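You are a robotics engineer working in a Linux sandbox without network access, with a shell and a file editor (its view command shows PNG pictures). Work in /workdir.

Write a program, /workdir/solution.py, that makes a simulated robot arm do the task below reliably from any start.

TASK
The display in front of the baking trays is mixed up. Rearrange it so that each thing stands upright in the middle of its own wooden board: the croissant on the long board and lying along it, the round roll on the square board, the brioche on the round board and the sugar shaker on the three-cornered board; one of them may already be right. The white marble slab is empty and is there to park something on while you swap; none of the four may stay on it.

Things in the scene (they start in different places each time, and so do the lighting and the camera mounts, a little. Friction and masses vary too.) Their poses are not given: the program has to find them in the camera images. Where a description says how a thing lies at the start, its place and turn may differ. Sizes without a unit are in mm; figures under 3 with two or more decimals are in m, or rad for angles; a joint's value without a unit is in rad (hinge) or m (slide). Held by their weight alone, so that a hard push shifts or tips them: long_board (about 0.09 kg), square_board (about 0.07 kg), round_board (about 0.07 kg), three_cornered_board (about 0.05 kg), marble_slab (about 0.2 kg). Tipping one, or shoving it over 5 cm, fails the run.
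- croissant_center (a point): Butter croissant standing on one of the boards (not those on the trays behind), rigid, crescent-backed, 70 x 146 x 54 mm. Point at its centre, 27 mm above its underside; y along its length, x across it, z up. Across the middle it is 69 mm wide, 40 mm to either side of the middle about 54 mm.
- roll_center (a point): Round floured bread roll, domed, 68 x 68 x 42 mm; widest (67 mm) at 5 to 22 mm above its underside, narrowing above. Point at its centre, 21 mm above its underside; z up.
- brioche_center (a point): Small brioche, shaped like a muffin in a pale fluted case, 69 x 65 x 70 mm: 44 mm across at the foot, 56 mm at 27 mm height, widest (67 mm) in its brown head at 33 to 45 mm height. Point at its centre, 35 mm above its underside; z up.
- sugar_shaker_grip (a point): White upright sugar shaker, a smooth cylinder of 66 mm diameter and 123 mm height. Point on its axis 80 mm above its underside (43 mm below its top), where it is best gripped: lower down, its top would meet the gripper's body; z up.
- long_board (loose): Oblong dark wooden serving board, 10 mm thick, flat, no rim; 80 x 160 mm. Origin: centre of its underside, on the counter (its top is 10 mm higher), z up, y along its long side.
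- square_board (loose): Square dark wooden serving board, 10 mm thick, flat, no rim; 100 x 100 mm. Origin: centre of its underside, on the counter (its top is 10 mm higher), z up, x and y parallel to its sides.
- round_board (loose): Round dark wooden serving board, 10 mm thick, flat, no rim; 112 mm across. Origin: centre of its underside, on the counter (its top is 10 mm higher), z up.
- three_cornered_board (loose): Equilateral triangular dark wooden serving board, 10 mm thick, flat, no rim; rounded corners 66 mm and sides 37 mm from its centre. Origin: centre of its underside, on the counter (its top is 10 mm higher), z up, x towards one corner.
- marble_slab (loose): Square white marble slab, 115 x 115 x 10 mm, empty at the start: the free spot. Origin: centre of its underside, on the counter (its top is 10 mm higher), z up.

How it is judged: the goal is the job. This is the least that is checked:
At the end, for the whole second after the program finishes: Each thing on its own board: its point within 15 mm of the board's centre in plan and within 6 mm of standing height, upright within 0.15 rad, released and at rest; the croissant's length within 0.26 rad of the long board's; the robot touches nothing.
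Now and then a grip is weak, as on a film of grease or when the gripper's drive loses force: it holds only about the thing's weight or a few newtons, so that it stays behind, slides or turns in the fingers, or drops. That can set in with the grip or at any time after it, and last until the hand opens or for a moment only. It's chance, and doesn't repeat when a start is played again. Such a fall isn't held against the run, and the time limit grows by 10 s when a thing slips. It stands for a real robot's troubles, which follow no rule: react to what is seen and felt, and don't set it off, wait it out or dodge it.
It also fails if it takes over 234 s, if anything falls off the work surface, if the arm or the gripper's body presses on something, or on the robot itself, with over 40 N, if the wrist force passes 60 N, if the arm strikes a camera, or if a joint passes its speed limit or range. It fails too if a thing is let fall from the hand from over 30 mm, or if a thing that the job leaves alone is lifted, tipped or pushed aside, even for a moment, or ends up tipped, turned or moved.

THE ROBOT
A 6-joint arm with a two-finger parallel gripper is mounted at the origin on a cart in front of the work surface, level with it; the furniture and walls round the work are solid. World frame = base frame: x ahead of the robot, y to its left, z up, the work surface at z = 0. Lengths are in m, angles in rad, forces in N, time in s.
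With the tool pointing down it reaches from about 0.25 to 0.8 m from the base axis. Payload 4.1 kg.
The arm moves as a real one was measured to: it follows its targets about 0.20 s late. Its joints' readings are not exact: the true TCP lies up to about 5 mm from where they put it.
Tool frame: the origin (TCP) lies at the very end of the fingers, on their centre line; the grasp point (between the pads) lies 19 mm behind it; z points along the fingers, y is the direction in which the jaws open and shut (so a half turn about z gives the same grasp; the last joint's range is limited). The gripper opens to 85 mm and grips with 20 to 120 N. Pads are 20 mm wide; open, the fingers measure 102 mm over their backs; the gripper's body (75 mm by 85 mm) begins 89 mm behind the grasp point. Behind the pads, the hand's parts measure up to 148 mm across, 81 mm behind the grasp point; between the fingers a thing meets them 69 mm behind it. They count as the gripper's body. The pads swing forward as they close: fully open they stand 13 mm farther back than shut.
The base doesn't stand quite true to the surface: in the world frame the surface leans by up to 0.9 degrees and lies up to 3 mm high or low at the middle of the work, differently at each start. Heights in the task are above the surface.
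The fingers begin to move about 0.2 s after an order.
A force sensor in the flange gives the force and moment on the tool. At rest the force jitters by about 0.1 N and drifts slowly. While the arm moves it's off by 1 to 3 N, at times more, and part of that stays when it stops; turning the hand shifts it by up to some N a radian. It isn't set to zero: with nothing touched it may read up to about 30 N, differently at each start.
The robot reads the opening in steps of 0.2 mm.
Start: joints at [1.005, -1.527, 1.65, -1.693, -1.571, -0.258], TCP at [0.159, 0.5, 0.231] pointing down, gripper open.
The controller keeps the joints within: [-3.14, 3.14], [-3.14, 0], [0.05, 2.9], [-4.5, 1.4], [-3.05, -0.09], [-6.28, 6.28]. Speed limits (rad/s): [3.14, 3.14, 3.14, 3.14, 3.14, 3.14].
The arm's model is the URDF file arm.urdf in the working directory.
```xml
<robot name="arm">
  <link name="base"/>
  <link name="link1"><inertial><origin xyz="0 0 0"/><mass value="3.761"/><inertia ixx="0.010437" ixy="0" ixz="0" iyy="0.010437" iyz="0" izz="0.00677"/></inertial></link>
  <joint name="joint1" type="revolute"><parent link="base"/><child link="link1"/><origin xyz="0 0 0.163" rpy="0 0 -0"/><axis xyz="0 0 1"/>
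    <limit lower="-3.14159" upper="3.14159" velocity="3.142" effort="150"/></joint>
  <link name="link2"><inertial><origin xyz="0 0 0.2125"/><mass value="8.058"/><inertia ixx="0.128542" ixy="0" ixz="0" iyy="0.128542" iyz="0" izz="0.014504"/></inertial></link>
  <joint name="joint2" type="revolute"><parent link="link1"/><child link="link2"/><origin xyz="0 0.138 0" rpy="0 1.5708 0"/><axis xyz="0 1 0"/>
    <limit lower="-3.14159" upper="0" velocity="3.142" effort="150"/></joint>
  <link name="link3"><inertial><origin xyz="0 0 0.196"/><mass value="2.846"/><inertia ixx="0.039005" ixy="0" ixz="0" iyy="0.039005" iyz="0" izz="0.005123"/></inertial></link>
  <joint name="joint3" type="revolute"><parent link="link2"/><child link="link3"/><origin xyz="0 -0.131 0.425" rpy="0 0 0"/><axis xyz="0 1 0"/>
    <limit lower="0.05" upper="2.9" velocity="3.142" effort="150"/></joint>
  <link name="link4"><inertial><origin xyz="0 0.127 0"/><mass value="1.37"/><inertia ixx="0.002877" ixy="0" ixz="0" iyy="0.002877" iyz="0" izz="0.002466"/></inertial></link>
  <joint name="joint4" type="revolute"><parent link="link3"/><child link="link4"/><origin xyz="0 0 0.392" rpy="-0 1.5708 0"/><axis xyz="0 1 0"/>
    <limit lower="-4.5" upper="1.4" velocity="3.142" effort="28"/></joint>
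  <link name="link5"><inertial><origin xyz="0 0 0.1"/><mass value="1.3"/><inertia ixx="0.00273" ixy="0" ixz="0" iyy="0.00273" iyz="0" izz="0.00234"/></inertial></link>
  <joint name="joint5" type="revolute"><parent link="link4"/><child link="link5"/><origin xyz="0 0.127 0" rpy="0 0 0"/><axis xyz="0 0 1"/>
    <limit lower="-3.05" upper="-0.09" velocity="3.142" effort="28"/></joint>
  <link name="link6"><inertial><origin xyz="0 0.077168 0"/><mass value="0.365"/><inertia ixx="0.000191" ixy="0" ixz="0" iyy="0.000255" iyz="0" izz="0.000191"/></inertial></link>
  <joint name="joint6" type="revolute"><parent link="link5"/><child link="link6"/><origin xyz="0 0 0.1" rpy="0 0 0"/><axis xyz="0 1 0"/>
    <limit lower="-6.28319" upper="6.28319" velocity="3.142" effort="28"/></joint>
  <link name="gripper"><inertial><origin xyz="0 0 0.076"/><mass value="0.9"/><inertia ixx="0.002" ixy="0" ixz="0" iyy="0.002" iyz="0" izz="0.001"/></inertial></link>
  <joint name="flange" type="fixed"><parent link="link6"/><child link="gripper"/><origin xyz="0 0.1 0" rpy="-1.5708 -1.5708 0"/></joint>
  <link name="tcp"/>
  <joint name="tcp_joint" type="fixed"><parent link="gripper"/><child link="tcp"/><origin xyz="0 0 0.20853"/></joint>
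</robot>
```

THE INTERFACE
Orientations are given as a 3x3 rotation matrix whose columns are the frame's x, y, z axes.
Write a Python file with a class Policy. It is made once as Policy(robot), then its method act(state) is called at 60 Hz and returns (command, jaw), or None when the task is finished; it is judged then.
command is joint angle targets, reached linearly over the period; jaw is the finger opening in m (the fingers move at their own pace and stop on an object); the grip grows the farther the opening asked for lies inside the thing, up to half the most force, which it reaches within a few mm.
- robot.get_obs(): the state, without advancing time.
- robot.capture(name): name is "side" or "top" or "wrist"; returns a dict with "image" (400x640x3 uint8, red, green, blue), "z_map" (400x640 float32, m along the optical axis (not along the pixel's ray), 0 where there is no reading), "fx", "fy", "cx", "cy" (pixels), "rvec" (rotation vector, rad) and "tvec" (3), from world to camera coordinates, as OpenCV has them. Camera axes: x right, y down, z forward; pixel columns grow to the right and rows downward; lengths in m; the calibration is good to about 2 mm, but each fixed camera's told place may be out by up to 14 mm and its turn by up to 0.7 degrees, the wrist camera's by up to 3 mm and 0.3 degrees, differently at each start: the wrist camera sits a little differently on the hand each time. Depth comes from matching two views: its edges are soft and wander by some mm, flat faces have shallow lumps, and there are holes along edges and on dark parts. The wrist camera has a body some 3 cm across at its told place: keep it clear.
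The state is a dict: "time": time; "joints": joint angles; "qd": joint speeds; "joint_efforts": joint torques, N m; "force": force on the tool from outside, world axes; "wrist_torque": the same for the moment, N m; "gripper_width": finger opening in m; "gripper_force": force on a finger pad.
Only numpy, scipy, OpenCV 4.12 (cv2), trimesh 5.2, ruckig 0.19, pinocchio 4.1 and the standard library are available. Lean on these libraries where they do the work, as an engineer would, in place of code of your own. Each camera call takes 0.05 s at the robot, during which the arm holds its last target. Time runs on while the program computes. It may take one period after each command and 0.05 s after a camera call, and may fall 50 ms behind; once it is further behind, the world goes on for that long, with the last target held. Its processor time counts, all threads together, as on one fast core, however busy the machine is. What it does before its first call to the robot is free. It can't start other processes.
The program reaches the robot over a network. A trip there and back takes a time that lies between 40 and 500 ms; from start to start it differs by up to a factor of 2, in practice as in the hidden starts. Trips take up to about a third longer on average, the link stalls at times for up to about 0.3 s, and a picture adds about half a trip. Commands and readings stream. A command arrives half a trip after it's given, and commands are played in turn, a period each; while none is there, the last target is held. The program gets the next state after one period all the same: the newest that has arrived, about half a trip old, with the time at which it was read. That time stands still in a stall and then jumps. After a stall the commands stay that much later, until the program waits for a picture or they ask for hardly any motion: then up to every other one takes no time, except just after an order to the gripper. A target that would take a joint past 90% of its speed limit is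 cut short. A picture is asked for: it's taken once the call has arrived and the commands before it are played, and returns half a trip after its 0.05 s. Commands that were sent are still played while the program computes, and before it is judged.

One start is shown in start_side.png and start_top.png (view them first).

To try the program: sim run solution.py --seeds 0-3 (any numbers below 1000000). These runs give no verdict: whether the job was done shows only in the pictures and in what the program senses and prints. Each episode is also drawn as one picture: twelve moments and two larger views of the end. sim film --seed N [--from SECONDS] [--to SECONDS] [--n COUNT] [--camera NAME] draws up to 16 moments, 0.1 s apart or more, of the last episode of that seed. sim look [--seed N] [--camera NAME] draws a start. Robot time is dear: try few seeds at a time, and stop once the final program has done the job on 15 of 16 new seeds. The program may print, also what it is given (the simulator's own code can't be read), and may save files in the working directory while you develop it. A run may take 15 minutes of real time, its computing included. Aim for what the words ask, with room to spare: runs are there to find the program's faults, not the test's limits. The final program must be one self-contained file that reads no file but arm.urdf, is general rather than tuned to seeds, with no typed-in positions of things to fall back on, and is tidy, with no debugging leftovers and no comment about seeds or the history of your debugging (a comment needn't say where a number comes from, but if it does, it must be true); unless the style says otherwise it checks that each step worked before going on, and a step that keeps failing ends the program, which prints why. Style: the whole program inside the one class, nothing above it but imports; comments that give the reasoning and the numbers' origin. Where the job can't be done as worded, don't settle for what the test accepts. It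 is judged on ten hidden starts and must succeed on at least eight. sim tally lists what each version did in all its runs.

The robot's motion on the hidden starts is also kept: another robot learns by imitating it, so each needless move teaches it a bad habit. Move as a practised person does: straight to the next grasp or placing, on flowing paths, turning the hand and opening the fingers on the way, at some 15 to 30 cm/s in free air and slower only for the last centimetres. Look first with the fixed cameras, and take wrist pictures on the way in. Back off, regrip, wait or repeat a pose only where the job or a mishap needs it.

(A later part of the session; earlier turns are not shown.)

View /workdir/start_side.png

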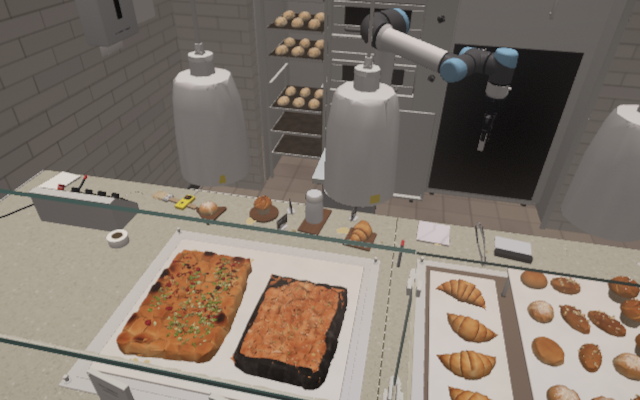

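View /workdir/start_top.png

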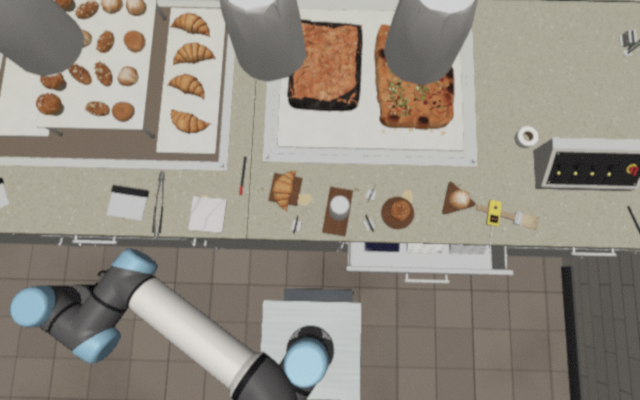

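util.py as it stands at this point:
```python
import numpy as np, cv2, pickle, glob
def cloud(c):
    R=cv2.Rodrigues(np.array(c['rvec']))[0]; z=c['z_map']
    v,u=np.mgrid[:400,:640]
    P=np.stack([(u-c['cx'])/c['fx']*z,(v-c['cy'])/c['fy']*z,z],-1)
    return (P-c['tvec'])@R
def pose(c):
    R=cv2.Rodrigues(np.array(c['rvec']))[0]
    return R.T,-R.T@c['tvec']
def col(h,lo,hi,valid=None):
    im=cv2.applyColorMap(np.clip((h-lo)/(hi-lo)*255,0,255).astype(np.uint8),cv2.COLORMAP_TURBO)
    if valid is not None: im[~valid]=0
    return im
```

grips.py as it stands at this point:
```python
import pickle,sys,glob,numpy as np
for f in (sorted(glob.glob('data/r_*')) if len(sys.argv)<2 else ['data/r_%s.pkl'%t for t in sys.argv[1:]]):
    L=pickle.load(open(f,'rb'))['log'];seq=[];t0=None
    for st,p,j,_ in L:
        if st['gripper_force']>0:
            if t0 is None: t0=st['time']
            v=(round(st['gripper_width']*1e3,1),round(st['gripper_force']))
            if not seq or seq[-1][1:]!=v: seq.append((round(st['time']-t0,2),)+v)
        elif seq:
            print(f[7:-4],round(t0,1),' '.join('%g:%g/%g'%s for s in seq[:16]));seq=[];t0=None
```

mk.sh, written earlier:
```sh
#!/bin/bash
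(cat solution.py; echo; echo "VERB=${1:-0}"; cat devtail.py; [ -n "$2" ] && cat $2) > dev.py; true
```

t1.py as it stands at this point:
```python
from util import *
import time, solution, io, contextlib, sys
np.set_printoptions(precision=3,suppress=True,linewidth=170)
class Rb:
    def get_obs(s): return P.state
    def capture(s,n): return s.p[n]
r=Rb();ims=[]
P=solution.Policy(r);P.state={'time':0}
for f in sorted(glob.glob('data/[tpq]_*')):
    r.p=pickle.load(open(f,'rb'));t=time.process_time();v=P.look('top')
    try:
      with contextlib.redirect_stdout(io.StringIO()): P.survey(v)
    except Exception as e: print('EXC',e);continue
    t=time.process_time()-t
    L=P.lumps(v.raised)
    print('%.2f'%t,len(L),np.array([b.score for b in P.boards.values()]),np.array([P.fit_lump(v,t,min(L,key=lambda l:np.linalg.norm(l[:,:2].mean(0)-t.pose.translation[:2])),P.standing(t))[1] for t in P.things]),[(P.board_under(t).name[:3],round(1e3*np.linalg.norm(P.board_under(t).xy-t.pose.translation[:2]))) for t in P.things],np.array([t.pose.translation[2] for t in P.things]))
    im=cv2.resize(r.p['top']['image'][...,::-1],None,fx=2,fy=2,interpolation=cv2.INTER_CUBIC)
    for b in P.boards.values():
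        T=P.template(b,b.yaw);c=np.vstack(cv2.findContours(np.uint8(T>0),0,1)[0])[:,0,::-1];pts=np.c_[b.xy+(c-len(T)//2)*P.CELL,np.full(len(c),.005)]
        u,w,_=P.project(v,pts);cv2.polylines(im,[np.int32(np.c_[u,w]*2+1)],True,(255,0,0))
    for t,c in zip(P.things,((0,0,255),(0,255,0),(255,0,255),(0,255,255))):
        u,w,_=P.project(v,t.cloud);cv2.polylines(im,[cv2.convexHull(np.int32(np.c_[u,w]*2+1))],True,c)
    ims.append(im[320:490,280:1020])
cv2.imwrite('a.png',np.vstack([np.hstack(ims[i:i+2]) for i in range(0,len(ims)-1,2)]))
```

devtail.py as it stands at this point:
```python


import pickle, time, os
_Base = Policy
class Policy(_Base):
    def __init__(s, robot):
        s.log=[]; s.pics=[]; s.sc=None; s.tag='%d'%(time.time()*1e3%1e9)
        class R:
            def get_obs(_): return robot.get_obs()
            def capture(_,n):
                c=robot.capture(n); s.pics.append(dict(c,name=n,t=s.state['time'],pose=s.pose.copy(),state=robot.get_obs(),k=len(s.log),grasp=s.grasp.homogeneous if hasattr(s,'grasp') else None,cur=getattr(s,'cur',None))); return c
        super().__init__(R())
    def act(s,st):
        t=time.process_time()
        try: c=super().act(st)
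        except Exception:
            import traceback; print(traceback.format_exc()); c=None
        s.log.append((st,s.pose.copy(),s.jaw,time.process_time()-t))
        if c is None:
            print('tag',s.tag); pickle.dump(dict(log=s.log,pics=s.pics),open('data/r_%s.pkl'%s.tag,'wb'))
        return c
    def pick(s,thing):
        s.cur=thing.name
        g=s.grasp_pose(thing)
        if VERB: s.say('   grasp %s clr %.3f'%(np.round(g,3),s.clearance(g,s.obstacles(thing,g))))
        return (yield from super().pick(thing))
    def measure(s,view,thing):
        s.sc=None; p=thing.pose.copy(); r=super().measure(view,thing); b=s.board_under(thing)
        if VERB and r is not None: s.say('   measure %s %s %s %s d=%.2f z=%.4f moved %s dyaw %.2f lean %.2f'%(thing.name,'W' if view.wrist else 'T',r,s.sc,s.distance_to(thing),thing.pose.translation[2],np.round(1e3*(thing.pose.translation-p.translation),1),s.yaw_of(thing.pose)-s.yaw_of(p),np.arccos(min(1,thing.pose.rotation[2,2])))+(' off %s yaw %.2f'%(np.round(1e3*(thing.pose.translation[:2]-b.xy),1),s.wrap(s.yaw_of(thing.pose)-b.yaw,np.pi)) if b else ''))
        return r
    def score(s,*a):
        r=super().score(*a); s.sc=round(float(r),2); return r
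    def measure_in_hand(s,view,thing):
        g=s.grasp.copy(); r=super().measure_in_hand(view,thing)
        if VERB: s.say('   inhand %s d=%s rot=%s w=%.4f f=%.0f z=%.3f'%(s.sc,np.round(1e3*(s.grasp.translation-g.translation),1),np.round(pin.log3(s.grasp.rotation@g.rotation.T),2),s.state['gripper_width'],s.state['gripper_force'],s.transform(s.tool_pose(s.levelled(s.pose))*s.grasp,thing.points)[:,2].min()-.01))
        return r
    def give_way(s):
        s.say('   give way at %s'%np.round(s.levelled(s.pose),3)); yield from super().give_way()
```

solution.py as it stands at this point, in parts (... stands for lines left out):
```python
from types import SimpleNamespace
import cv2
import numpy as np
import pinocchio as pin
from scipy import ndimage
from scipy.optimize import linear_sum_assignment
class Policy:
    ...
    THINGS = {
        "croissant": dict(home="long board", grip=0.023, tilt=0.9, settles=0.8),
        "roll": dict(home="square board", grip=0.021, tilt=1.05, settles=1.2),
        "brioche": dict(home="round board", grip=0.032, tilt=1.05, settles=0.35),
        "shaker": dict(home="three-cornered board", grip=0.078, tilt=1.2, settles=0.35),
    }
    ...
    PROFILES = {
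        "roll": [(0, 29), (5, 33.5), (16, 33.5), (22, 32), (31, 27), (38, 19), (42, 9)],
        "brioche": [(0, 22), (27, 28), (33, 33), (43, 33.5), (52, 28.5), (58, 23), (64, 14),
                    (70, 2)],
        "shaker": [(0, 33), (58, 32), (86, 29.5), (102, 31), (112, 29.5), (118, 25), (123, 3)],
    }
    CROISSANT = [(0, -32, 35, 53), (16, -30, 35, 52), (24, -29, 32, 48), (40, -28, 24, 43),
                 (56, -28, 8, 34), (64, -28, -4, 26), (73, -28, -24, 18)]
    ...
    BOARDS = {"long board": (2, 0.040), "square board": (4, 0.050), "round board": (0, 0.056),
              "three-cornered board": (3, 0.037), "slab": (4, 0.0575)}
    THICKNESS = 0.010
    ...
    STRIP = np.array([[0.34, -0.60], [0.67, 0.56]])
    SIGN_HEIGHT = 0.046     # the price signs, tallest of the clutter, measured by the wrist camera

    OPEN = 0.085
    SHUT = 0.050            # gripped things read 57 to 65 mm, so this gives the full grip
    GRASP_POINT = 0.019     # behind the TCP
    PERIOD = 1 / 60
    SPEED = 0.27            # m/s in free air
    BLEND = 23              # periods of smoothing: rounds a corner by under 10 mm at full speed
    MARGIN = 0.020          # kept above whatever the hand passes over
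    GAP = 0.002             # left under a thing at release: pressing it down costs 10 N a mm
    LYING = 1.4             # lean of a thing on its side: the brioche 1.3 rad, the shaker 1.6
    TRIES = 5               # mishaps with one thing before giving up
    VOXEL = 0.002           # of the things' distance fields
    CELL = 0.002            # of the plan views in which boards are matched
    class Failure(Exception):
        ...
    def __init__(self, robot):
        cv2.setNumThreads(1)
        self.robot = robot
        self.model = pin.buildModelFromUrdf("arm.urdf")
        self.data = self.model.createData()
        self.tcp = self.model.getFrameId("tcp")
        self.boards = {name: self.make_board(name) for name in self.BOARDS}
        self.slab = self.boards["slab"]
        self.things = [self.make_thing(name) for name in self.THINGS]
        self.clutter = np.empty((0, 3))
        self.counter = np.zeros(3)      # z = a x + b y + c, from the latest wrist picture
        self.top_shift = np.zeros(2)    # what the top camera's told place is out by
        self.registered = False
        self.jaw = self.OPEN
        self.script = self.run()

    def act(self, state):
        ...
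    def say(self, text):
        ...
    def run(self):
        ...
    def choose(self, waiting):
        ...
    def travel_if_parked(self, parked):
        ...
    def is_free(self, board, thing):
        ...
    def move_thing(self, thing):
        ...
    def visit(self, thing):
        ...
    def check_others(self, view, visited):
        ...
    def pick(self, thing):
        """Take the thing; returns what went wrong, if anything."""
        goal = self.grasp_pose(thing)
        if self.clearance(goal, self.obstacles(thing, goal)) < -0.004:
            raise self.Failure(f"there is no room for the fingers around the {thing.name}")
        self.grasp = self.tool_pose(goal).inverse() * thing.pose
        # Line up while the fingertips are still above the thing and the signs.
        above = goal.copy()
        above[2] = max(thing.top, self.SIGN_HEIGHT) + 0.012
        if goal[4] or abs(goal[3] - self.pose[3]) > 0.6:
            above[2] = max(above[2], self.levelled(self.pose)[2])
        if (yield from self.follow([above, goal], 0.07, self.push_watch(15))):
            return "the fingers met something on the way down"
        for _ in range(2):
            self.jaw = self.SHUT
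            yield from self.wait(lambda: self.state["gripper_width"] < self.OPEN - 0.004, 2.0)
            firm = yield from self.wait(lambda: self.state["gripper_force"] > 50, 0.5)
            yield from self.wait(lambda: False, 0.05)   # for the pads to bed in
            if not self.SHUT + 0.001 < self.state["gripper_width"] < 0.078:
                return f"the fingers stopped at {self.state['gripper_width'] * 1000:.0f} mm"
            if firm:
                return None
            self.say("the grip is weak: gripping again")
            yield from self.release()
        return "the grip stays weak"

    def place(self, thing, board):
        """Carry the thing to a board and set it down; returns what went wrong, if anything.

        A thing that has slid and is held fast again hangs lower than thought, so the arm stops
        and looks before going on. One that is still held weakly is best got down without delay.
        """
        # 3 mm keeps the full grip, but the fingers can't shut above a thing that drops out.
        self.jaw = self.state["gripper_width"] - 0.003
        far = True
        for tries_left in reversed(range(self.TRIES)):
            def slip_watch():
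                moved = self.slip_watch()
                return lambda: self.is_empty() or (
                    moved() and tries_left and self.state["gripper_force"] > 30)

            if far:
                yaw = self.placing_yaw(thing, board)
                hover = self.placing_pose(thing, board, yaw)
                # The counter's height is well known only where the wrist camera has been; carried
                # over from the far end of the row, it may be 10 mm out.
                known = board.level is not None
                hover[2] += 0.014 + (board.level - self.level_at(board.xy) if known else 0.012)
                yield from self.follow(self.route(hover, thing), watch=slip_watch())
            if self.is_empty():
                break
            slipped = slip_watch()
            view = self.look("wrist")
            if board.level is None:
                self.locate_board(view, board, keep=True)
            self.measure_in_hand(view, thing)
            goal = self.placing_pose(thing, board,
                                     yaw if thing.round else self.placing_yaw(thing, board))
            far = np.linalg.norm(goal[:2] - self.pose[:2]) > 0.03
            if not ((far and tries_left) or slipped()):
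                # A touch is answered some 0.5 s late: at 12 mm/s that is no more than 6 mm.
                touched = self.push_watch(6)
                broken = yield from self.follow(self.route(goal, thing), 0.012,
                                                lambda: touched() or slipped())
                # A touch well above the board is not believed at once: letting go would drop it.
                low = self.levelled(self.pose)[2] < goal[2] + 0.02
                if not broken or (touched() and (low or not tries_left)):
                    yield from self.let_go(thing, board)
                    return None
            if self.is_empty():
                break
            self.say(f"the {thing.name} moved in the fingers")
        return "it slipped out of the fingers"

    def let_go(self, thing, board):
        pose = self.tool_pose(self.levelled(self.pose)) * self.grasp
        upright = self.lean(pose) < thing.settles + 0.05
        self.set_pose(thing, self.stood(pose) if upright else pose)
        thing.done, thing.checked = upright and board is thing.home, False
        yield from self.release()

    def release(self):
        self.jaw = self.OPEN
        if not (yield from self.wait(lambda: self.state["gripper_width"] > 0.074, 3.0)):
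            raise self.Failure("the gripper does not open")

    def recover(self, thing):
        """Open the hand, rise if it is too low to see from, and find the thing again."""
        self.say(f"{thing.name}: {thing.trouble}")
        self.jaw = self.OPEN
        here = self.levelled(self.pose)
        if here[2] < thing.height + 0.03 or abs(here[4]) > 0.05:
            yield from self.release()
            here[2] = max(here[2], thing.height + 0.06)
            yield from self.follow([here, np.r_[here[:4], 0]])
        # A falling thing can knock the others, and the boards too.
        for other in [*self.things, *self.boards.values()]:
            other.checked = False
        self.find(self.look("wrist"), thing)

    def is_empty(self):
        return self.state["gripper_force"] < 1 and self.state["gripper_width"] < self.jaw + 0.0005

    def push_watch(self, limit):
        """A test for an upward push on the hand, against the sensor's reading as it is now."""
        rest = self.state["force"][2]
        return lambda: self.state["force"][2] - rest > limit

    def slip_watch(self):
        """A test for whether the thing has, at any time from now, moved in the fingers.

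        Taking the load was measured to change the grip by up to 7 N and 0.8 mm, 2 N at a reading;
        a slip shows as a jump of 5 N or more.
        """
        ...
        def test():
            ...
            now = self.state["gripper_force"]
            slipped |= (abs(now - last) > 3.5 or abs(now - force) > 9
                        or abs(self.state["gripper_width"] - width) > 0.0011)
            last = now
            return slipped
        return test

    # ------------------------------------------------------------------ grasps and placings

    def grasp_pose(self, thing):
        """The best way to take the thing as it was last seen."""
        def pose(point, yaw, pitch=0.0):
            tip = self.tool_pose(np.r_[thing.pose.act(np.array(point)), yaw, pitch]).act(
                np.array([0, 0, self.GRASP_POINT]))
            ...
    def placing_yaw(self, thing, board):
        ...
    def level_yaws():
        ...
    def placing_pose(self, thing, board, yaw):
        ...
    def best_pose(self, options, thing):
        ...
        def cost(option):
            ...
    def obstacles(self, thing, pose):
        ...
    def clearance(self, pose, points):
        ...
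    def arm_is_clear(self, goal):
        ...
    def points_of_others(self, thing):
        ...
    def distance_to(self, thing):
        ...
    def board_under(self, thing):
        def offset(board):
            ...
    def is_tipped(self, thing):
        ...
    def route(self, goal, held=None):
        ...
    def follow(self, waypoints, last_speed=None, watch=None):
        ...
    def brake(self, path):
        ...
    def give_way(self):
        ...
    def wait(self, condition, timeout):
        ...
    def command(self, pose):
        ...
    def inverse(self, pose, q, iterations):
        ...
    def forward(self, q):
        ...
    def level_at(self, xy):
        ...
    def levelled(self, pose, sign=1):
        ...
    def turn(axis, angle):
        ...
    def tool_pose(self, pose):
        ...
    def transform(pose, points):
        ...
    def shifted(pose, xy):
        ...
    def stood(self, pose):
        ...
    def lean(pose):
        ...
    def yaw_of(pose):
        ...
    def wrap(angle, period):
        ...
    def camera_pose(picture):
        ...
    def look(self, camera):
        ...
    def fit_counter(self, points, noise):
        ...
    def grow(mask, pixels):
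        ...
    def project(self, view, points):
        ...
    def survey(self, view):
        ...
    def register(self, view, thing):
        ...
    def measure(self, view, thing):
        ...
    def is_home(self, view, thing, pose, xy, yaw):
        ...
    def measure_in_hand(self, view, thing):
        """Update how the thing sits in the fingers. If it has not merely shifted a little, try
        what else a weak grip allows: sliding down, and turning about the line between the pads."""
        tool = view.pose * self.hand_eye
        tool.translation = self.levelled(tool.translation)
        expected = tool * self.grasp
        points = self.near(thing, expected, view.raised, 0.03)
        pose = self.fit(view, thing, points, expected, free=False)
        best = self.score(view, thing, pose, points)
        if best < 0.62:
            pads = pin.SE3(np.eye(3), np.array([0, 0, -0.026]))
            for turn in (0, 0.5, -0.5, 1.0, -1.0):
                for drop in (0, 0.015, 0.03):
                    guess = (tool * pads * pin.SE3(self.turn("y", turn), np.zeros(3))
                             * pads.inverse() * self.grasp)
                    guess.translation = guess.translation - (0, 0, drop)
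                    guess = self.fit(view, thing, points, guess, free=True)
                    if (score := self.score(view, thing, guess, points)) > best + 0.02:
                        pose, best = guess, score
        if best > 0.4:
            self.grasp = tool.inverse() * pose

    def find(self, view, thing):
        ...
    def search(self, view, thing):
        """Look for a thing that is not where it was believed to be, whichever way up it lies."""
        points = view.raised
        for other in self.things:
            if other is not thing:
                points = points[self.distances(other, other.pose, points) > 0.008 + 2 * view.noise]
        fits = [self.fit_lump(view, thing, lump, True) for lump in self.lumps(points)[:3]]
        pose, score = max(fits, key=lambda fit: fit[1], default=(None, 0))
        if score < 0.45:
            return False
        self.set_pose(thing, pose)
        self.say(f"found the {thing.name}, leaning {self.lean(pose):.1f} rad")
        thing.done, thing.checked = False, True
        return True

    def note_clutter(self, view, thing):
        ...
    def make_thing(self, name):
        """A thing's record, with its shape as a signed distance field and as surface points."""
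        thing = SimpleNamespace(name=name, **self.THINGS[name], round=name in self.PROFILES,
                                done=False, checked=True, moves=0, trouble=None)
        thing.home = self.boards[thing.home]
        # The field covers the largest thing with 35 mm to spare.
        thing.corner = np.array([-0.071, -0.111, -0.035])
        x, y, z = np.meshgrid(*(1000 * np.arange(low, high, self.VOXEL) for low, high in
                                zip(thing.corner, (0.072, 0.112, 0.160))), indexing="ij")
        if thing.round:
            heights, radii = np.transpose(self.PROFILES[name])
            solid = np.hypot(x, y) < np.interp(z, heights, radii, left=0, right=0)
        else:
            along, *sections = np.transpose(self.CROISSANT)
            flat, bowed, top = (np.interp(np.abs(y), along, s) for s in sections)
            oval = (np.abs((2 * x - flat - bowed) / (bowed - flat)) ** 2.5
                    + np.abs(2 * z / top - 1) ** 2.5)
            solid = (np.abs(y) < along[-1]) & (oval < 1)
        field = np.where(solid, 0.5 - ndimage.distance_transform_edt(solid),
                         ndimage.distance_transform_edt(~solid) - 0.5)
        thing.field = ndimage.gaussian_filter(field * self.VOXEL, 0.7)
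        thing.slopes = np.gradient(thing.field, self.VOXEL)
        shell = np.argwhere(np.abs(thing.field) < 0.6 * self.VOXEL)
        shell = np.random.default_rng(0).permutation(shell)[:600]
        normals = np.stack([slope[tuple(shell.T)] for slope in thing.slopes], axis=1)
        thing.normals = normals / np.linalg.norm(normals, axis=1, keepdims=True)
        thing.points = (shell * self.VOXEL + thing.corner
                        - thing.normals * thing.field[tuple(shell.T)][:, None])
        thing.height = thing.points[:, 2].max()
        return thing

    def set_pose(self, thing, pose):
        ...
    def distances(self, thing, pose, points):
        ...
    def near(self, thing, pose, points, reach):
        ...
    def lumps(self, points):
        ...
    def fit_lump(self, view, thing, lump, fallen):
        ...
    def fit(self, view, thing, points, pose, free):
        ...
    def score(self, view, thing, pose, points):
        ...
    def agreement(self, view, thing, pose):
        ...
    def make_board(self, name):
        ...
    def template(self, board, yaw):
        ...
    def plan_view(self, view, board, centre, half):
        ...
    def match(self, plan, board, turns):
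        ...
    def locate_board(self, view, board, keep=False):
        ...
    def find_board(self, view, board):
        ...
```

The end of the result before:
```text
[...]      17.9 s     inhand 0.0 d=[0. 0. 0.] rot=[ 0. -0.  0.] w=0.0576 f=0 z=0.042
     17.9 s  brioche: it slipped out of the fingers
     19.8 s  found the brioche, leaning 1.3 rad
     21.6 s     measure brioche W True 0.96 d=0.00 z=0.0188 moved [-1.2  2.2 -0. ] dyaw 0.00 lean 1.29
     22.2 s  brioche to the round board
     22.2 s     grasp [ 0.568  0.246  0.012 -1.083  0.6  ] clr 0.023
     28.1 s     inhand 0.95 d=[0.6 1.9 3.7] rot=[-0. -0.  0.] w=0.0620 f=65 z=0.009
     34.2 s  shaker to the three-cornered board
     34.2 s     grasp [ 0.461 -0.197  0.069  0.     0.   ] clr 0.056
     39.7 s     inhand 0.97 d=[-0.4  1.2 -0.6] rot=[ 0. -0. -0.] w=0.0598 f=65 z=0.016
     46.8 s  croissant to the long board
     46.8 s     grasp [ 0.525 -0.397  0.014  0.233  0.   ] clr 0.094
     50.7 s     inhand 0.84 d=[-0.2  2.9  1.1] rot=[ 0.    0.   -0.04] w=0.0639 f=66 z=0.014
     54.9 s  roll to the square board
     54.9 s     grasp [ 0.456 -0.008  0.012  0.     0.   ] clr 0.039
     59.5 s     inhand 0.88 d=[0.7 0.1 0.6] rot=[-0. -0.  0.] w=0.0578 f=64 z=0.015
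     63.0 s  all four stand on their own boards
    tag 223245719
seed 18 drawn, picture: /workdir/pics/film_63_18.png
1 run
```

```bash
cd /workdir; python3 - <<'E'
from util import *
ims=[]
for t in ('223164080','223164056'):
    d=pickle.load(open(f'data/r_{t}.pkl','rb'));p=[p for p in d['pics'] if p['name']=='wrist'][-1]
    ims.append(np.hstack([p['image'][...,::-1],col(cloud(p)[...,2],-.02,.1,p['z_map']>0)]))
cv2.imwrite('a.png',np.vstack(ims))
E
python3 grips.py 223164022 223245719 | cut -c1-250
```

View /workdir/a.png

```text
223164022 5.3 0:64.2/0 0.01:63/2 0.02:60.8/35 0.04:59.5/64 0.06:59.5/65 0.22:59.5/64 0.23:59.5/63 0.61:59.5/64 0.68:59.5/65 6.12:60/48 6.13:62/4
223164022 15.1 0:69.1/1 0.01:67.9/10 0.03:64.9/56 0.04:64.4/61 0.58:64.4/62 0.62:64.2/64 0.62:64.2/65 0.64:63.9/65 0.67:63.9/66 1.56:64.7/57 1.58:67.6/12
223164022 22.9 0:69.1/1 0.02:66.9/27 0.03:64.9/58 0.05:64.7/62 0.2:62.2/62 0.23:62.2/61 0.91:62/64 5.14:63.5/38 5.15:64.4/21
223164022 28.2 0:85/0
223164022 28.3 0:85/0
223164022 28.8 0:85/0
223164022 32.1 0:66.6/0 0.02:64.2/9 0.02:63.2/23 0.04:61/51 0.06:60.3/60 0.6:60.3/61 0.61:60.3/62 0.63:60/64 1.21:60.5/56 1.23:63.5/15 1.24:64.7/3
223164022 38.0 0:64.2/0 0.02:61.7/23 0.02:60.8/35 0.04:58.8/58 0.07:58.6/59 0.08:58.6/60 0.09:58.6/59 0.11:58.3/59 0.57:58.3/60 0.62:58.1/61 0.62:58.1/62 0.64:57.8/62 0.67:57.8/63 4.33:58.3/56 4.35:61.5/20 4.37:63.7/0
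223164022 46.7 0:61.7/11 0.02:59.8/56 0.02:59.5/65 0.23:59.8/54 0.25:61/22 0.27:61.2/17 0.27:61.5/12 0.29:61.7/7 0.34:61.7/6 0.93:59.3/66 6.16:60/49 6.18:63/0
223245719 6.2 0:63/9 0.01:61.7/22 0.03:59/58 0.05:58.8/59 0.07:58.8/60 0.67:58.8/61 0.68:58.6/62 0.7:58.6/63 0.72:58.3/64 1.42:58.3/56 1.42:58.3/52 1.44:58.3/51 1.46:58.3/50 1.5:60.3/24 1.52:60.8/17 2.22:60.5/21
223245719 15.8 0:65.4/0 0.01:64.2/2 0.03:62/36 0.05:60.5/63 0.7:60.5/64 0.72:60.3/65 1.23:61.7/36 1.25:63.9/2
223245719 24.6 0:69.1/0 0.02:66.6/3 0.03:64.4/30 0.05:62.5/62 0.07:62.2/64 0.71:62/65 5.29:62.7/55 5.31:64.7/23 5.32:65.7/7
223245719 35.9 0:61.7/11 0.02:60/61 0.03:59.8/64 0.05:59.8/63 0.67:59.8/64 0.67:59.8/65 5.79:61.2/23 5.8:62.2/3
223245719 48.4 0:74/0 0.01:72.8/0 0.03:69.1/0 0.05:66.9/23 0.07:64.9/54 0.08:64.2/64 0.73:63.9/65 0.75:63.9/66 4.4:65.4/42 4.42:67.6/10
223245719 56.6 0:61.7/10 0.02:59.5/40 0.02:58.6/55 0.04:58.1/60 0.61:58.1/61 0.65:58.1/62 0.67:57.8/63 0.68:57.8/64 4.9:58.3/56 4.92:60.3/28 4.93:62.5/1
```

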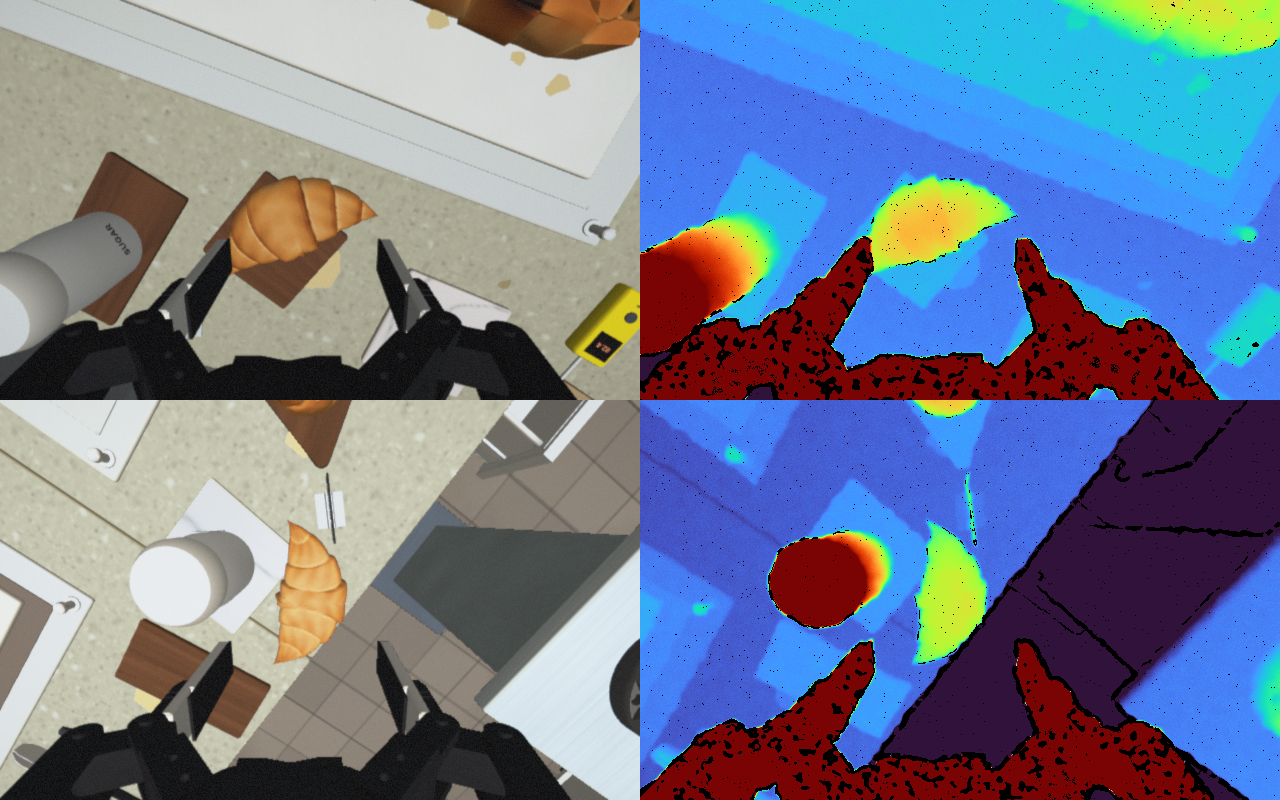

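```bash
cd /workdir; python3 - <<'E'
s=open('solution.py').read()
def rep(a,b):
    global s
    assert a in s,a
    s=s.replace(a,b)
i=s.index("    def place(");j=s.index("    def let_go(")
s=s[:i]+'''    def place(self, thing, board):
        """Carry the thing to a board and set it down; returns what went wrong, if anything."""
        # 3 mm keeps the full grip, but the fingers can't shut above a thing that drops out.
        self.jaw = self.state["gripper_width"] - 0.003
        source = self.board_under(thing)
        far = True
        for tries_left in reversed(range(self.TRIES)):
            if far:
                yaw = self.placing_yaw(thing, board)
                hover = self.placing_pose(thing, board, yaw)
                # The counter's height is well known only where the wrist camera has been; carried
                # over from the far end of the row, it may be 10 mm out.
                known = board.level is not None
                hover[2] += 0.014 + (board.level - self.level_at(board.xy) if known else 0.012)
                yield from self.follow(self.route(hover, thing),
                                       watch=self.slip_watch(thing, tries_left))
            if self.is_empty():
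                break

            slipped = self.slip_watch(thing, tries_left)
            view = self.look("wrist")
            if board.level is None:
                self.locate_board(view, board, keep=True)
            slid = self.measure_in_hand(view, thing)
            if source and self.distance_to(thing) < 0.03 and (slid > 0.008 or self.is_weak()):
                self.say(f"the {thing.name} is not held well: putting it back to take it anew")
                board, yaw = source, self.pose[3]
            elif board is thing.home and not thing.round:
                yaw = self.placing_yaw(thing, board)
            goal = self.placing_pose(thing, board, yaw)
            far = np.linalg.norm(goal[:2] - self.pose[:2]) > 0.04

            # A slip while the picture was on its way makes it stale.
            if not ((far and tries_left) or slipped()):
                # A touch is answered some 0.5 s late: at 12 mm/s that is no more than 6 mm.
                touched = self.push_watch(6)
                broken = yield from self.follow(self.route(goal, thing), 0.012,
                                                lambda: touched() or slipped())
                # A touch well above the board is not believed at once: letting go would drop it.
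                low = self.levelled(self.pose)[2] < goal[2] + 0.02
                if not broken or (touched() and (low or not tries_left)):
                    yield from self.let_go(thing, board)
                    return None
            if self.is_empty():
                break
            self.say(f"the {thing.name} moved in the fingers")
        return "it slipped out of the fingers"

'''+s[j:]
i=s.index("    def slip_watch(");j=s.index("    # ------------------------------------------------------------------ grasps")
s=s[:i]+'''    def slip_watch(self, thing, wary):
        """A test for whether to stop and look: the thing is gone or, if wary, it has moved in the
        fingers, so that it may hang lower than thought. One that is still held weakly, and is past
        putting back, is best got to its board without delay.

        Taking the load was measured to change the grip by up to 7 N and 0.8 mm, 2 N at a reading;
        a slip shows as a jump of 4 N or more.
        """
        force = last = self.state["gripper_force"]
        width, moved = self.state["gripper_width"], False

        def test():
            nonlocal last, moved
            now = self.state["gripper_force"]
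            moved |= (abs(now - last) > 3.5 or abs(now - force) > 9
                      or abs(self.state["gripper_width"] - width) > 0.0011)
            last = now
            hurry = self.is_weak() and self.distance_to(thing) > 0.01
            return self.is_empty() or (wary and moved and not hurry)
        return test

'''+s[j:]
rep('''    def push_watch(''','''    def is_weak(self):
        """Under half the 60 to 65 N that a sound grip reads."""
        return self.state["gripper_force"] < 30

    def push_watch(''')
rep('''        """Update how the thing sits in the fingers. If it has not merely shifted a little, try
        what else a weak grip allows: sliding down, and turning about the line between the pads."""''','''        """Update how the thing sits in the fingers; returns how far it has slid out. If it has not
        merely shifted a little, try what else a weak grip allows: a longer slide, and a turn about
        the line between the pads."""''')
rep('''            self.grasp = tool.inverse() * pose
''','''            self.grasp = tool.inverse() * pose
        return expected.translation[2] - (tool * self.grasp).translation[2]
''')
rep('''        # A falling thing can knock the others, and the boards too.
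        for other in [*self.things, *self.boards.values()]:
            other.checked = False
        self.find(self.look("wrist"), thing)
''','''        # A falling thing can knock the boards and the others; those are found first, so that
        # none is taken for this one.
        for other in [*self.things, *self.boards.values()]:
            other.checked = False
        view = self.look("wrist")
        for other in self.things:
            if other is not thing and self.measure(view, other) is False:
                self.search(view, other)
        self.find(view, thing)
''')
rep("if score < 0.45:","if score < (0.6 if view.wrist else 0.45):")
rep("< -0.004:","< -0.008:")
rep('''        goal = self.grasp_pose(thing)
        if self.clearance''','''        goal = self.grasp_pose(thing)
        # The hand is modelled generously, so only a clear overlap means there is no way in.
        if self.clearance''')
open('solution.py','w').write(s)
E
awk 'length>100' solution.py; ./mk.sh 1; sim run dev.py --seeds 23-26 > out.txt; grep -v -e 'stands on' -e 'True.*lean 0.00' -e 'grasp' out.txt
```

```text
        damping = np.diag([1e-3] * 3 + [spring] * 2 + [1 if thing.round or not view.wrist else 1e-6])
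seed 23: ran (50.68 s, 0.4 s of it while the program computed)
  peaks (forces smoothed over 0.04 s; joint_speed as a share of its limit): {'wrist_N': 23.66, 'joint_speed': 0.3}
  printed:
      5.4 s  roll to the slab
     11.5 s     inhand 0.89 d=[1.5 1.6 2.7] rot=[-0.  0. -0.] w=0.0578 f=63 z=0.031
     17.3 s  brioche to the round board
     21.0 s     inhand 0.94 d=[0.5 0.6 7.9] rot=[-0.  0. -0.] w=0.0617 f=66 z=0.009
     25.4 s  the brioche is 4 mm from its board's centre
     25.4 s  shaker to the three-cornered board
     28.5 s     inhand 0.98 d=[-0.1  1.5  2. ] rot=[-0. -0. -0.] w=0.0598 f=68 z=0.051
     28.5 s  the shaker moved in the fingers
     28.9 s     inhand 0.97 d=[-0.4 -0.5  2.3] rot=[ 0. -0.  0.] w=0.0598 f=68 z=0.049
     33.8 s  the shaker is 4 mm from its board's centre
     33.8 s  croissant to the long board
     37.1 s     inhand 0.81 d=[-0.1  0.9  2.9] rot=[-0.    0.   -0.02] w=0.0637 f=66 z=0.014
     42.2 s  the croissant is 3 mm from its board's centre
     42.2 s  roll to the square board
     46.0 s     inhand 0.86 d=[0.9 0.5 2.5] rot=[-0.  0. -0.] w=0.0578 f=63 z=0.014
     49.2 s  the roll is 2 mm from its board's centre
     49.2 s  all four stand on their own boards
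    tag 223372395
seed 24: ran (39.37 s, 0.54 s of it while the program computed)
  peaks (forces smoothed over 0.04 s; joint_speed as a share of its limit): {'wrist_N': 20.93, 'joint_speed': 0.25}
  printed:
      4.7 s  shaker to the slab
      8.3 s     inhand 0.97 d=[ 0.3 -1.5  0.6] rot=[ 0.  0. -0.] w=0.0603 f=65 z=0.029
     12.5 s  the brioche is 7 mm from its board's centre
     12.5 s  croissant to the long board
     17.2 s     inhand 0.8 d=[-0.5 -2.5  1.5] rot=[-0.    0.   -0.02] w=0.0642 f=66 z=0.014
     21.0 s  the croissant is 2 mm from its board's centre
     21.0 s  roll to the square board
     26.4 s     inhand 0.86 d=[ 0.8 -2.3  1.8] rot=[-0.  0.  0.] w=0.0593 f=64 z=0.014
     30.5 s  the roll is 2 mm from its board's centre
     30.5 s  shaker to the three-cornered board
     34.7 s     inhand 0.97 d=[-0.1 -1.4  0.8] rot=[ 0. -0.  0.] w=0.0603 f=65 z=0.015
     37.9 s  the shaker is 2 mm from its board's centre
     37.9 s  all four stand on their own boards
    tag 223372395
seed 25: ran (46.8 s, 0.52 s of it while the program computed)
  peaks (forces smoothed over 0.04 s; joint_speed as a share of its limit): {'wrist_N': 21.5, 'joint_speed': 0.27}
  printed:
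      5.8 s  the brioche is 7 mm from its board's centre
      5.8 s  shaker to the slab
     10.8 s     inhand 0.97 d=[-0.  -1.4  1.3] rot=[ 0. -0.  0.] w=0.0586 f=64 z=0.032
     15.3 s  croissant to the long board
     21.1 s     inhand 0.81 d=[-0.5  0.2  2.1] rot=[0. 0. 0.] w=0.0644 f=66 z=0.014
     25.3 s  the croissant is 5 mm from its board's centre
     25.3 s  roll to the square board
     31.7 s     inhand 0.86 d=[ 0.1 -0.3  1.8] rot=[-0.  0. -0.] w=0.0627 f=65 z=0.014
     35.9 s  the roll is 2 mm from its board's centre
     35.9 s  shaker to the three-cornered board
     41.6 s     inhand 0.97 d=[-0.4 -1.2  1.2] rot=[-0. -0.  0.] w=0.0586 f=64 z=0.015
     45.2 s  the shaker is 2 mm from its board's centre
     45.2 s  all four stand on their own boards
    tag 223372565
seed 26: ran (55.74 s, 0.47 s of it while the program computed)
  peaks (forces smoothed over 0.04 s; joint_speed as a share of its limit): {'wrist_N': 18.82, 'joint_speed': 0.37}
  printed:
      4.9 s  roll to the slab
      9.7 s     inhand 0.85 d=[1.2 1.7 0. ] rot=[ 0. -0. -0.] w=0.0578 f=64 z=0.024
     16.0 s  brioche to the round board
     19.8 s     inhand 0.94 d=[0.4 1.3 0.6] rot=[0. 0. 0.] w=0.0612 f=65 z=0.014
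     24.3 s  the brioche is 4 mm from its board's centre
     24.3 s  shaker to the three-cornered board
     28.1 s     inhand 0.97 d=[ 0.9  0.5 -0.3] rot=[ 0. -0. -0.] w=0.0603 f=65 z=0.016
     33.4 s  the shaker is 5 mm from its board's centre
     33.4 s  croissant to the long board
     37.2 s     inhand 0.8 d=[ 0.3 -0.9  1. ] rot=[-0.    0.   -0.03] w=0.0642 f=66 z=0.014
     44.0 s  the croissant is 3 mm from its board's centre
     44.0 s  roll to the square board
     50.6 s     inhand 0.86 d=[0.8 1.8 0.2] rot=[0. 0. 0.] w=0.0578 f=64 z=0.016
     54.2 s  the roll is 4 mm from its board's centre
     54.2 s  all four stand on their own boards
    tag 223372419
seed 23 drawn, picture: /workdir/pics/film_67_23.png
seed 24 drawn, picture: /workdir/pics/film_67_24.png
seed 25 drawn, picture: /workdir/pics/film_67_25.png
seed 26 drawn, picture: /workdir/pics/film_67_26.png
4 run
```

```bash
cd /workdir; python3 - <<'E'
s=open('solution.py').read()
def rep(a,b):
    global s
    assert a in s,a
    s=s.replace(a,b)
rep('''        damping = np.diag([1e-3] * 3 + [spring] * 2 + [1 if thing.round or not view.wrist else 1e-6])
''','''        spin = 1e-6 if view.wrist and not thing.round else 1
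        damping = np.diag([1e-3, 1e-3, 1e-3, spring, spring, spin])
''')
rep("by under 10 mm at full speed","by about 10 mm at full speed")
rep("a slip shows as a jump of 4 N or more.","a slip mostly shows as a jump of 4 N or more.")
rep('''        self.jaw = self.OPEN
        self.script''','''        self.overhead = None            # points of the heat lamps, from the first top picture
        self.hand_eye = None            # the tool's pose in the wrist camera's frame
        self.grasp = None               # the held thing's pose in the tool's frame
        self.state = None               # the newest readings
        self.q = self.pose = None       # the last command, as joint angles and as a hand pose
        self.jaw = self.OPEN
        self.script''')
rep('''        """A thing's record, with its shape as a signed distance field and as surface points."""''','''        """A thing's record, with its shape as a signed distance field and as surface points.
        It is "done" while believed right, and "checked" once a picture has borne the belief out."""''')
open('solution.py','w').write(s)
E
sed -i "s/if hasattr(s,'grasp') else/if s.grasp is not None else/" devtail.py
cat > t7.py <<'E'
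from util import *
import solution, io, contextlib
class Rb:
    def get_obs(s): return {'time':0}
    def capture(s,n): return s.p[n]
r=Rb();P=solution.Policy(r);o=[]
for f in sorted(glob.glob('data/[tpq]_*')):
    r.p=pickle.load(open(f,'rb'));v=P.look('top')
    with contextlib.redirect_stdout(io.StringIO()): P.survey(v)
    def c(xy):
        u,w,_=P.project(v,np.array([[*xy,.01]]));return r.p['top']['image'][int(w[0]+.5),int(u[0]+.5)]/v.counter_colour
    b=P.boards['long board'];h=v.points[...,2][v.inside];h=h[abs(h)<.009]
    o.append((c(P.slab.xy+.02)[2],min(c(b.xy+k*.066*np.array([-np.sin(b.yaw),np.cos(b.yaw)]))[1] for k in (1,-1)),h.std()*1e3,min(np.linalg.norm(t.centre[:2]-P.board_under(t).xy) for t in P.things)))
print(np.percentile(o,[0,10,50,100],axis=0).round(2))
E
python3 t7.py; awk 'length>100' solution.py; sed -n 1,345p solution.py
```

```text
[[1.23 0.35 3.98 0.  ]
 [1.26 0.35 4.   0.  ]
 [1.32 0.39 4.05 0.  ]
 [1.46 0.5  4.13 0.01]]
from types import SimpleNamespace

import cv2
import numpy as np
import pinocchio as pin
from scipy import ndimage
from scipy.optimize import linear_sum_assignment


class Policy:
    """Sorts four things onto their own boards, parking one on the slab to free the first board.

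    The top camera gives the layout. A wrist picture on the way in to each grasp gives the thing's
    exact place and checks the last placing; one just before each set-down shows how the thing sits
    in the fingers. The next move is always chosen from where the things were last seen, so after
    a mishap it is enough to find the thing again.

    Lengths are in m. Things, boards and goals are kept in levelled coordinates: world x and y, and
    height above the counter. A hand pose is (x, y, z, yaw, pitch): pointing down, turned about the
    vertical, then tilted about the axis along which the jaws open.
    """

    # A thing's origin is the centre of its underside; "grip" is the height on it of the hand's
    # grasp point. At these widths the pads stand some 7 mm back, so this puts them on the widest
    # part of the pastries, with the fingertips at least 9 mm above the board. "tilt" is the most
    # the hand can lean with the thing standing, before the wrist gets down among the others;
    # "settles" is a lean from which, by its shape, the thing falls back onto its foot.
    THINGS = {
        "croissant": dict(home="long board", grip=0.023, tilt=0.9, settles=0.8),
        "roll": dict(home="square board", grip=0.021, tilt=1.05, settles=1.2),
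        "brioche": dict(home="round board", grip=0.032, tilt=1.05, settles=0.35),
        "shaker": dict(home="three-cornered board", grip=0.078, tilt=1.2, settles=0.35),
    }
    # Shapes in mm, from the task's figures, filled in from wrist-camera depth. Round things are
    # (height, radius); the croissant is (distance along it, flat side, bowed side, height).
    PROFILES = {
        "roll": [(0, 29), (5, 33.5), (16, 33.5), (22, 32), (31, 27), (38, 19), (42, 9)],
        "brioche": [(0, 22), (27, 28), (33, 33), (43, 33.5), (52, 28.5), (58, 23), (64, 14),
                    (70, 2)],
        "shaker": [(0, 33), (58, 32), (86, 29.5), (102, 31), (112, 29.5), (118, 25), (123, 3)],
    }
    CROISSANT = [(0, -32, 35, 53), (16, -30, 35, 52), (24, -29, 32, 48), (40, -28, 24, 43),
                 (56, -28, 8, 34), (64, -28, -4, 26), (73, -28, -24, 18)]
    # Outlines as (order of symmetry, distance of the nearest side from the centre); 0 is a circle.
    BOARDS = {"long board": (2, 0.040), "square board": (4, 0.050), "round board": (0, 0.056),
              "three-cornered board": (3, 0.037), "slab": (4, 0.0575)}
    THICKNESS = 0.010
    # The strip of counter between its front edge and the trays, with room for camera error.
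    STRIP = np.array([[0.34, -0.60], [0.67, 0.56]])
    SIGN_HEIGHT = 0.046     # the price signs, tallest of the clutter, measured by the wrist camera

    OPEN = 0.085
    SHUT = 0.050            # gripped things read 57 to 65 mm, so this gives the full grip
    GRASP_POINT = 0.019     # behind the TCP
    PERIOD = 1 / 60
    SPEED = 0.27            # m/s in free air
    BLEND = 23              # periods of smoothing: rounds a corner by about 10 mm at full speed
    MARGIN = 0.020          # kept above whatever the hand passes over
    GAP = 0.002             # left under a thing at release: pressing it down costs 10 N a mm
    LYING = 1.4             # lean of a thing on its side: the brioche 1.3 rad, the shaker 1.6
    TRIES = 5               # mishaps with one thing before giving up
    VOXEL = 0.002           # of the things' distance fields
    CELL = 0.002            # of the plan views in which boards are matched

    class Failure(Exception):
        """The job cannot go on; the message says why."""

    def __init__(self, robot):
        cv2.setNumThreads(1)
        self.robot = robot
        self.model = pin.buildModelFromUrdf("arm.urdf")
        self.data = self.model.createData()
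        self.tcp = self.model.getFrameId("tcp")
        self.boards = {name: self.make_board(name) for name in self.BOARDS}
        self.slab = self.boards["slab"]
        self.things = [self.make_thing(name) for name in self.THINGS]
        self.clutter = np.empty((0, 3))
        self.counter = np.zeros(3)      # z = a x + b y + c, from the latest wrist picture
        self.top_shift = np.zeros(2)    # what the top camera's told place is out by
        self.registered = False
        self.overhead = None            # points of the heat lamps, from the first top picture
        self.hand_eye = None            # the tool's pose in the wrist camera's frame
        self.grasp = None               # the held thing's pose in the tool's frame
        self.state = None               # the newest readings
        self.q = self.pose = None       # the last command, as joint angles and as a hand pose
        self.jaw = self.OPEN
        self.script = self.run()

    def act(self, state):
        self.state = state
        try:
            return next(self.script, None)
        except self.Failure as why:
            self.say(f"stopped: {why}")
            return None

    def say(self, text):
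        print(f"{self.state['time']:5.1f} s  {text}")

    # ------------------------------------------------------------------ the job

    def run(self):
        self.q = np.array(self.state["joints"])
        tool = self.forward(self.q)
        self.pose = np.r_[tool.translation, np.arctan2(tool.rotation[1, 0], tool.rotation[0, 0]), 0]
        # With the arm at rest, a wrist picture tells where the hand is, seen from that camera.
        self.hand_eye = self.camera_pose(self.robot.capture("wrist")).inverse() * tool
        self.survey(self.look("top"))
        while True:
            waiting = [t for t in self.things if not t.done]
            unchecked = [t for t in self.things if not t.checked]
            if waiting:
                yield from self.move_thing(self.choose(waiting))
            elif unchecked:
                yield from self.visit(min(unchecked, key=self.distance_to))
            else:
                self.say("all four stand on their own boards")
                return

    def choose(self, waiting):
        """A fallen thing first, then one whose board is free, or else the best one to park."""
        fallen = [t for t in waiting if self.is_tipped(t) or not self.board_under(t)]
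        ready = [t for t in waiting if self.is_free(t.home, t)]
        if fallen or ready:
            return min(fallen or ready, key=self.distance_to)
        # The croissant would overhang the slab, and every ring of swaps has a round thing in it.
        return min((t for t in waiting if t.round), key=self.travel_if_parked, default=waiting[0])

    def travel_if_parked(self, parked):
        """How far the hand goes to put right the ring of swaps that parking this thing opens."""
        owners = {t.home.name: t for t in self.things if t is not parked}
        free = self.board_under(parked)
        stops = [self.pose[:2], free.xy, self.slab.xy]
        while free.name in owners:
            source = self.board_under(owners.pop(free.name))
            stops += [source.xy, free.xy]
            free = source
        stops += [self.slab.xy, free.xy]
        return np.linalg.norm(np.diff(stops, axis=0), axis=1).sum()

    def is_free(self, board, thing):
        """Whether the thing would fit in the middle of the board without touching another."""
        others = self.points_of_others(thing)[:, :2] - board.xy
        if thing.round:
            return np.linalg.norm(others, axis=1).min() > 0.040
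        others = others @ self.turn("z", board.yaw)[:2, :2]
        return not np.any(np.all(np.abs(others) < (0.038, 0.076), axis=1))

    def move_thing(self, thing):
        view = yield from self.visit(thing)
        if thing.done:
            return
        for board in (thing.home, self.slab):
            if not board.checked and self.is_free(board, thing):
                self.find_board(view, board)
            if self.is_free(board, thing):
                break
        else:
            raise self.Failure(f"there is no free place for the {thing.name}")
        # Two moves are the most a thing needs when all goes well.
        thing.moves += 1
        if thing.moves > 2 + self.TRIES:
            raise self.Failure(f"the {thing.name} is still not in place after {thing.moves - 1} "
                               f"tries; last, {thing.trouble or 'it did not stay as set down'}")
        self.say(f"{thing.name} to the {board.name}")
        thing.trouble = (yield from self.pick(thing)) or (yield from self.place(thing, board))
        if thing.trouble:
            yield from self.recover(thing)

    def visit(self, thing):
        """Go above a thing, hand ready to take it, and see exactly how it stands."""
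        for _ in range(self.TRIES):
            # The heat lamps hang just beyond the strip, at the height of the wrist.
            x = min(thing.centre[0], self.STRIP[1, 0] - 0.06)
            # Until a wrist picture has tied the top camera to the arm, stay above everything.
            z = max(thing.top + 0.04, 0.11 if self.registered else 0.17)
            yaw = self.pose[3] if thing.done else self.grasp_pose(thing)[3]
            yield from self.follow(self.route(np.array([x, thing.centre[1], z, yaw, 0])))
            view = self.look("wrist")
            if not self.registered:
                self.register(view, thing)
            before = thing.centre
            if not self.measure(view, thing):
                self.find(view, thing)
            self.check_others(view, thing)
            rolling = self.is_tipped(thing) and np.linalg.norm(thing.centre - before) > 0.008
            if self.distance_to(thing) < 0.07 and not rolling:
                self.note_clutter(view, thing)
                return view
        raise self.Failure(f"the {thing.name} does not stay where it was seen")

    def check_others(self, view, visited):
        """Sharpen the places of the other things in the picture, and check what was set down or
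        may have been knocked, from the top if it is out of view."""
        top = None
        for thing in self.things:
            if thing is visited or (thing.done and thing.checked):
                continue
            used, seen = view, self.measure(view, thing)
            if thing.checked:
                continue
            if seen is None and any(t.moves for t in self.things):
                used = top = top or self.look("top")
                seen = self.measure(top, thing)
            if seen is False:
                self.say(f"the {thing.name} is not as it was left")
                self.search(used, thing)
                thing.done, thing.checked = False, True

    def pick(self, thing):
        """Take the thing; returns what went wrong, if anything."""
        goal = self.grasp_pose(thing)
        # The hand is modelled generously, so only a clear overlap means there is no way in.
        if self.clearance(goal, self.obstacles(thing, goal)) < -0.008:
            raise self.Failure(f"there is no room for the fingers around the {thing.name}")
        self.grasp = self.tool_pose(goal).inverse() * thing.pose
        # Line up while the fingertips are still above the thing and the signs.
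        above = goal.copy()
        above[2] = max(thing.top, self.SIGN_HEIGHT) + 0.012
        if goal[4] or abs(goal[3] - self.pose[3]) > 0.6:
            above[2] = max(above[2], self.levelled(self.pose)[2])
        if (yield from self.follow([above, goal], 0.07, self.push_watch(15))):
            return "the fingers met something on the way down"
        for _ in range(2):
            self.jaw = self.SHUT
            yield from self.wait(lambda: self.state["gripper_width"] < self.OPEN - 0.004, 2.0)
            firm = yield from self.wait(lambda: self.state["gripper_force"] > 50, 0.5)
            yield from self.wait(lambda: False, 0.05)   # for the pads to bed in
            if not self.SHUT + 0.001 < self.state["gripper_width"] < 0.078:
                return f"the fingers stopped at {self.state['gripper_width'] * 1000:.0f} mm"
            if firm:
                return None
            self.say("the grip is weak: gripping again")
            yield from self.release()
        return "the grip stays weak"

    def place(self, thing, board):
        """Carry the thing to a board and set it down; returns what went wrong, if anything."""
        # 3 mm keeps the full grip, but the fingers can't shut above a thing that drops out.
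        self.jaw = self.state["gripper_width"] - 0.003
        source = self.board_under(thing)
        far = True
        for tries_left in reversed(range(self.TRIES)):
            if far:
                yaw = self.placing_yaw(thing, board)
                hover = self.placing_pose(thing, board, yaw)
                # The counter's height is well known only where the wrist camera has been; carried
                # over from the far end of the row, it may be 10 mm out.
                known = board.level is not None
                hover[2] += 0.014 + (board.level - self.level_at(board.xy) if known else 0.012)
                yield from self.follow(self.route(hover, thing),
                                       watch=self.slip_watch(thing, tries_left))
            if self.is_empty():
                break

            slipped = self.slip_watch(thing, tries_left)
            view = self.look("wrist")
            if board.level is None:
                self.locate_board(view, board, keep=True)
            slid = self.measure_in_hand(view, thing)
            if source and self.distance_to(thing) < 0.03 and (slid > 0.008 or self.is_weak()):
                self.say(f"the {thing.name} is not held well: putting it back to take it anew")
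                board, yaw = source, self.pose[3]
            elif board is thing.home and not thing.round:
                yaw = self.placing_yaw(thing, board)
            goal = self.placing_pose(thing, board, yaw)
            far = np.linalg.norm(goal[:2] - self.pose[:2]) > 0.04

            # A slip while the picture was on its way makes it stale.
            if not ((far and tries_left) or slipped()):
                # A touch is answered some 0.5 s late: at 12 mm/s that is no more than 6 mm.
                touched = self.push_watch(6)
                broken = yield from self.follow(self.route(goal, thing), 0.012,
                                                lambda: touched() or slipped())
                # A touch well above the board is not believed at once: letting go would drop it.
                low = self.levelled(self.pose)[2] < goal[2] + 0.02
                if not broken or (touched() and (low or not tries_left)):
                    yield from self.let_go(thing, board)
                    return None
            if self.is_empty():
                break
            self.say(f"the {thing.name} moved in the fingers")
        return "it slipped out of the fingers"

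    def let_go(self, thing, board):
        pose = self.tool_pose(self.levelled(self.pose)) * self.grasp
        upright = self.lean(pose) < thing.settles + 0.05
        self.set_pose(thing, self.stood(pose) if upright else pose)
        thing.done, thing.checked = upright and board is thing.home, False
        yield from self.release()

    def release(self):
        self.jaw = self.OPEN
        if not (yield from self.wait(lambda: self.state["gripper_width"] > 0.074, 3.0)):
            raise self.Failure("the gripper does not open")

    def recover(self, thing):
        """Open the hand, rise if it is too low to see from, and find the thing again."""
        self.say(f"{thing.name}: {thing.trouble}")
        self.jaw = self.OPEN
        here = self.levelled(self.pose)
        if here[2] < thing.height + 0.03 or abs(here[4]) > 0.05:
            yield from self.release()
            here[2] = max(here[2], thing.height + 0.06)
            yield from self.follow([here, np.r_[here[:4], 0]])
        # A falling thing can knock the boards and the others; those are found first, so that
        # none is taken for this one.
        for other in [*self.things, *self.boards.values()]:
            other.checked = False
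        view = self.look("wrist")
        for other in self.things:
            if other is not thing and self.measure(view, other) is False:
                self.search(view, other)
        self.find(view, thing)

    def is_empty(self):
        return self.state["gripper_force"] < 1 and self.state["gripper_width"] < self.jaw + 0.0005

    def is_weak(self):
        """Under half the 60 to 65 N that a sound grip reads."""
        return self.state["gripper_force"] < 30

    def push_watch(self, limit):
        """A test for an upward push on the hand, against the sensor's reading as it is now."""
        rest = self.state["force"][2]
        return lambda: self.state["force"][2] - rest > limit

    def slip_watch(self, thing, wary):
        """A test for whether to stop and look: the thing is gone or, if wary, it has moved in the
        fingers, so that it may hang lower than thought. One that is still held weakly, and is past
        putting back, is best got to its board without delay.

        Taking the load was measured to change the grip by up to 7 N and 0.8 mm, 2 N at a reading;
        a slip mostly shows as a jump of 4 N or more.
        """
        force = last = self.state["gripper_force"]
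        width, moved = self.state["gripper_width"], False

        def test():
            nonlocal last, moved
            now = self.state["gripper_force"]
            moved |= (abs(now - last) > 3.5 or abs(now - force) > 9
                      or abs(self.state["gripper_width"] - width) > 0.0011)
            last = now
            hurry = self.is_weak() and self.distance_to(thing) > 0.01
```

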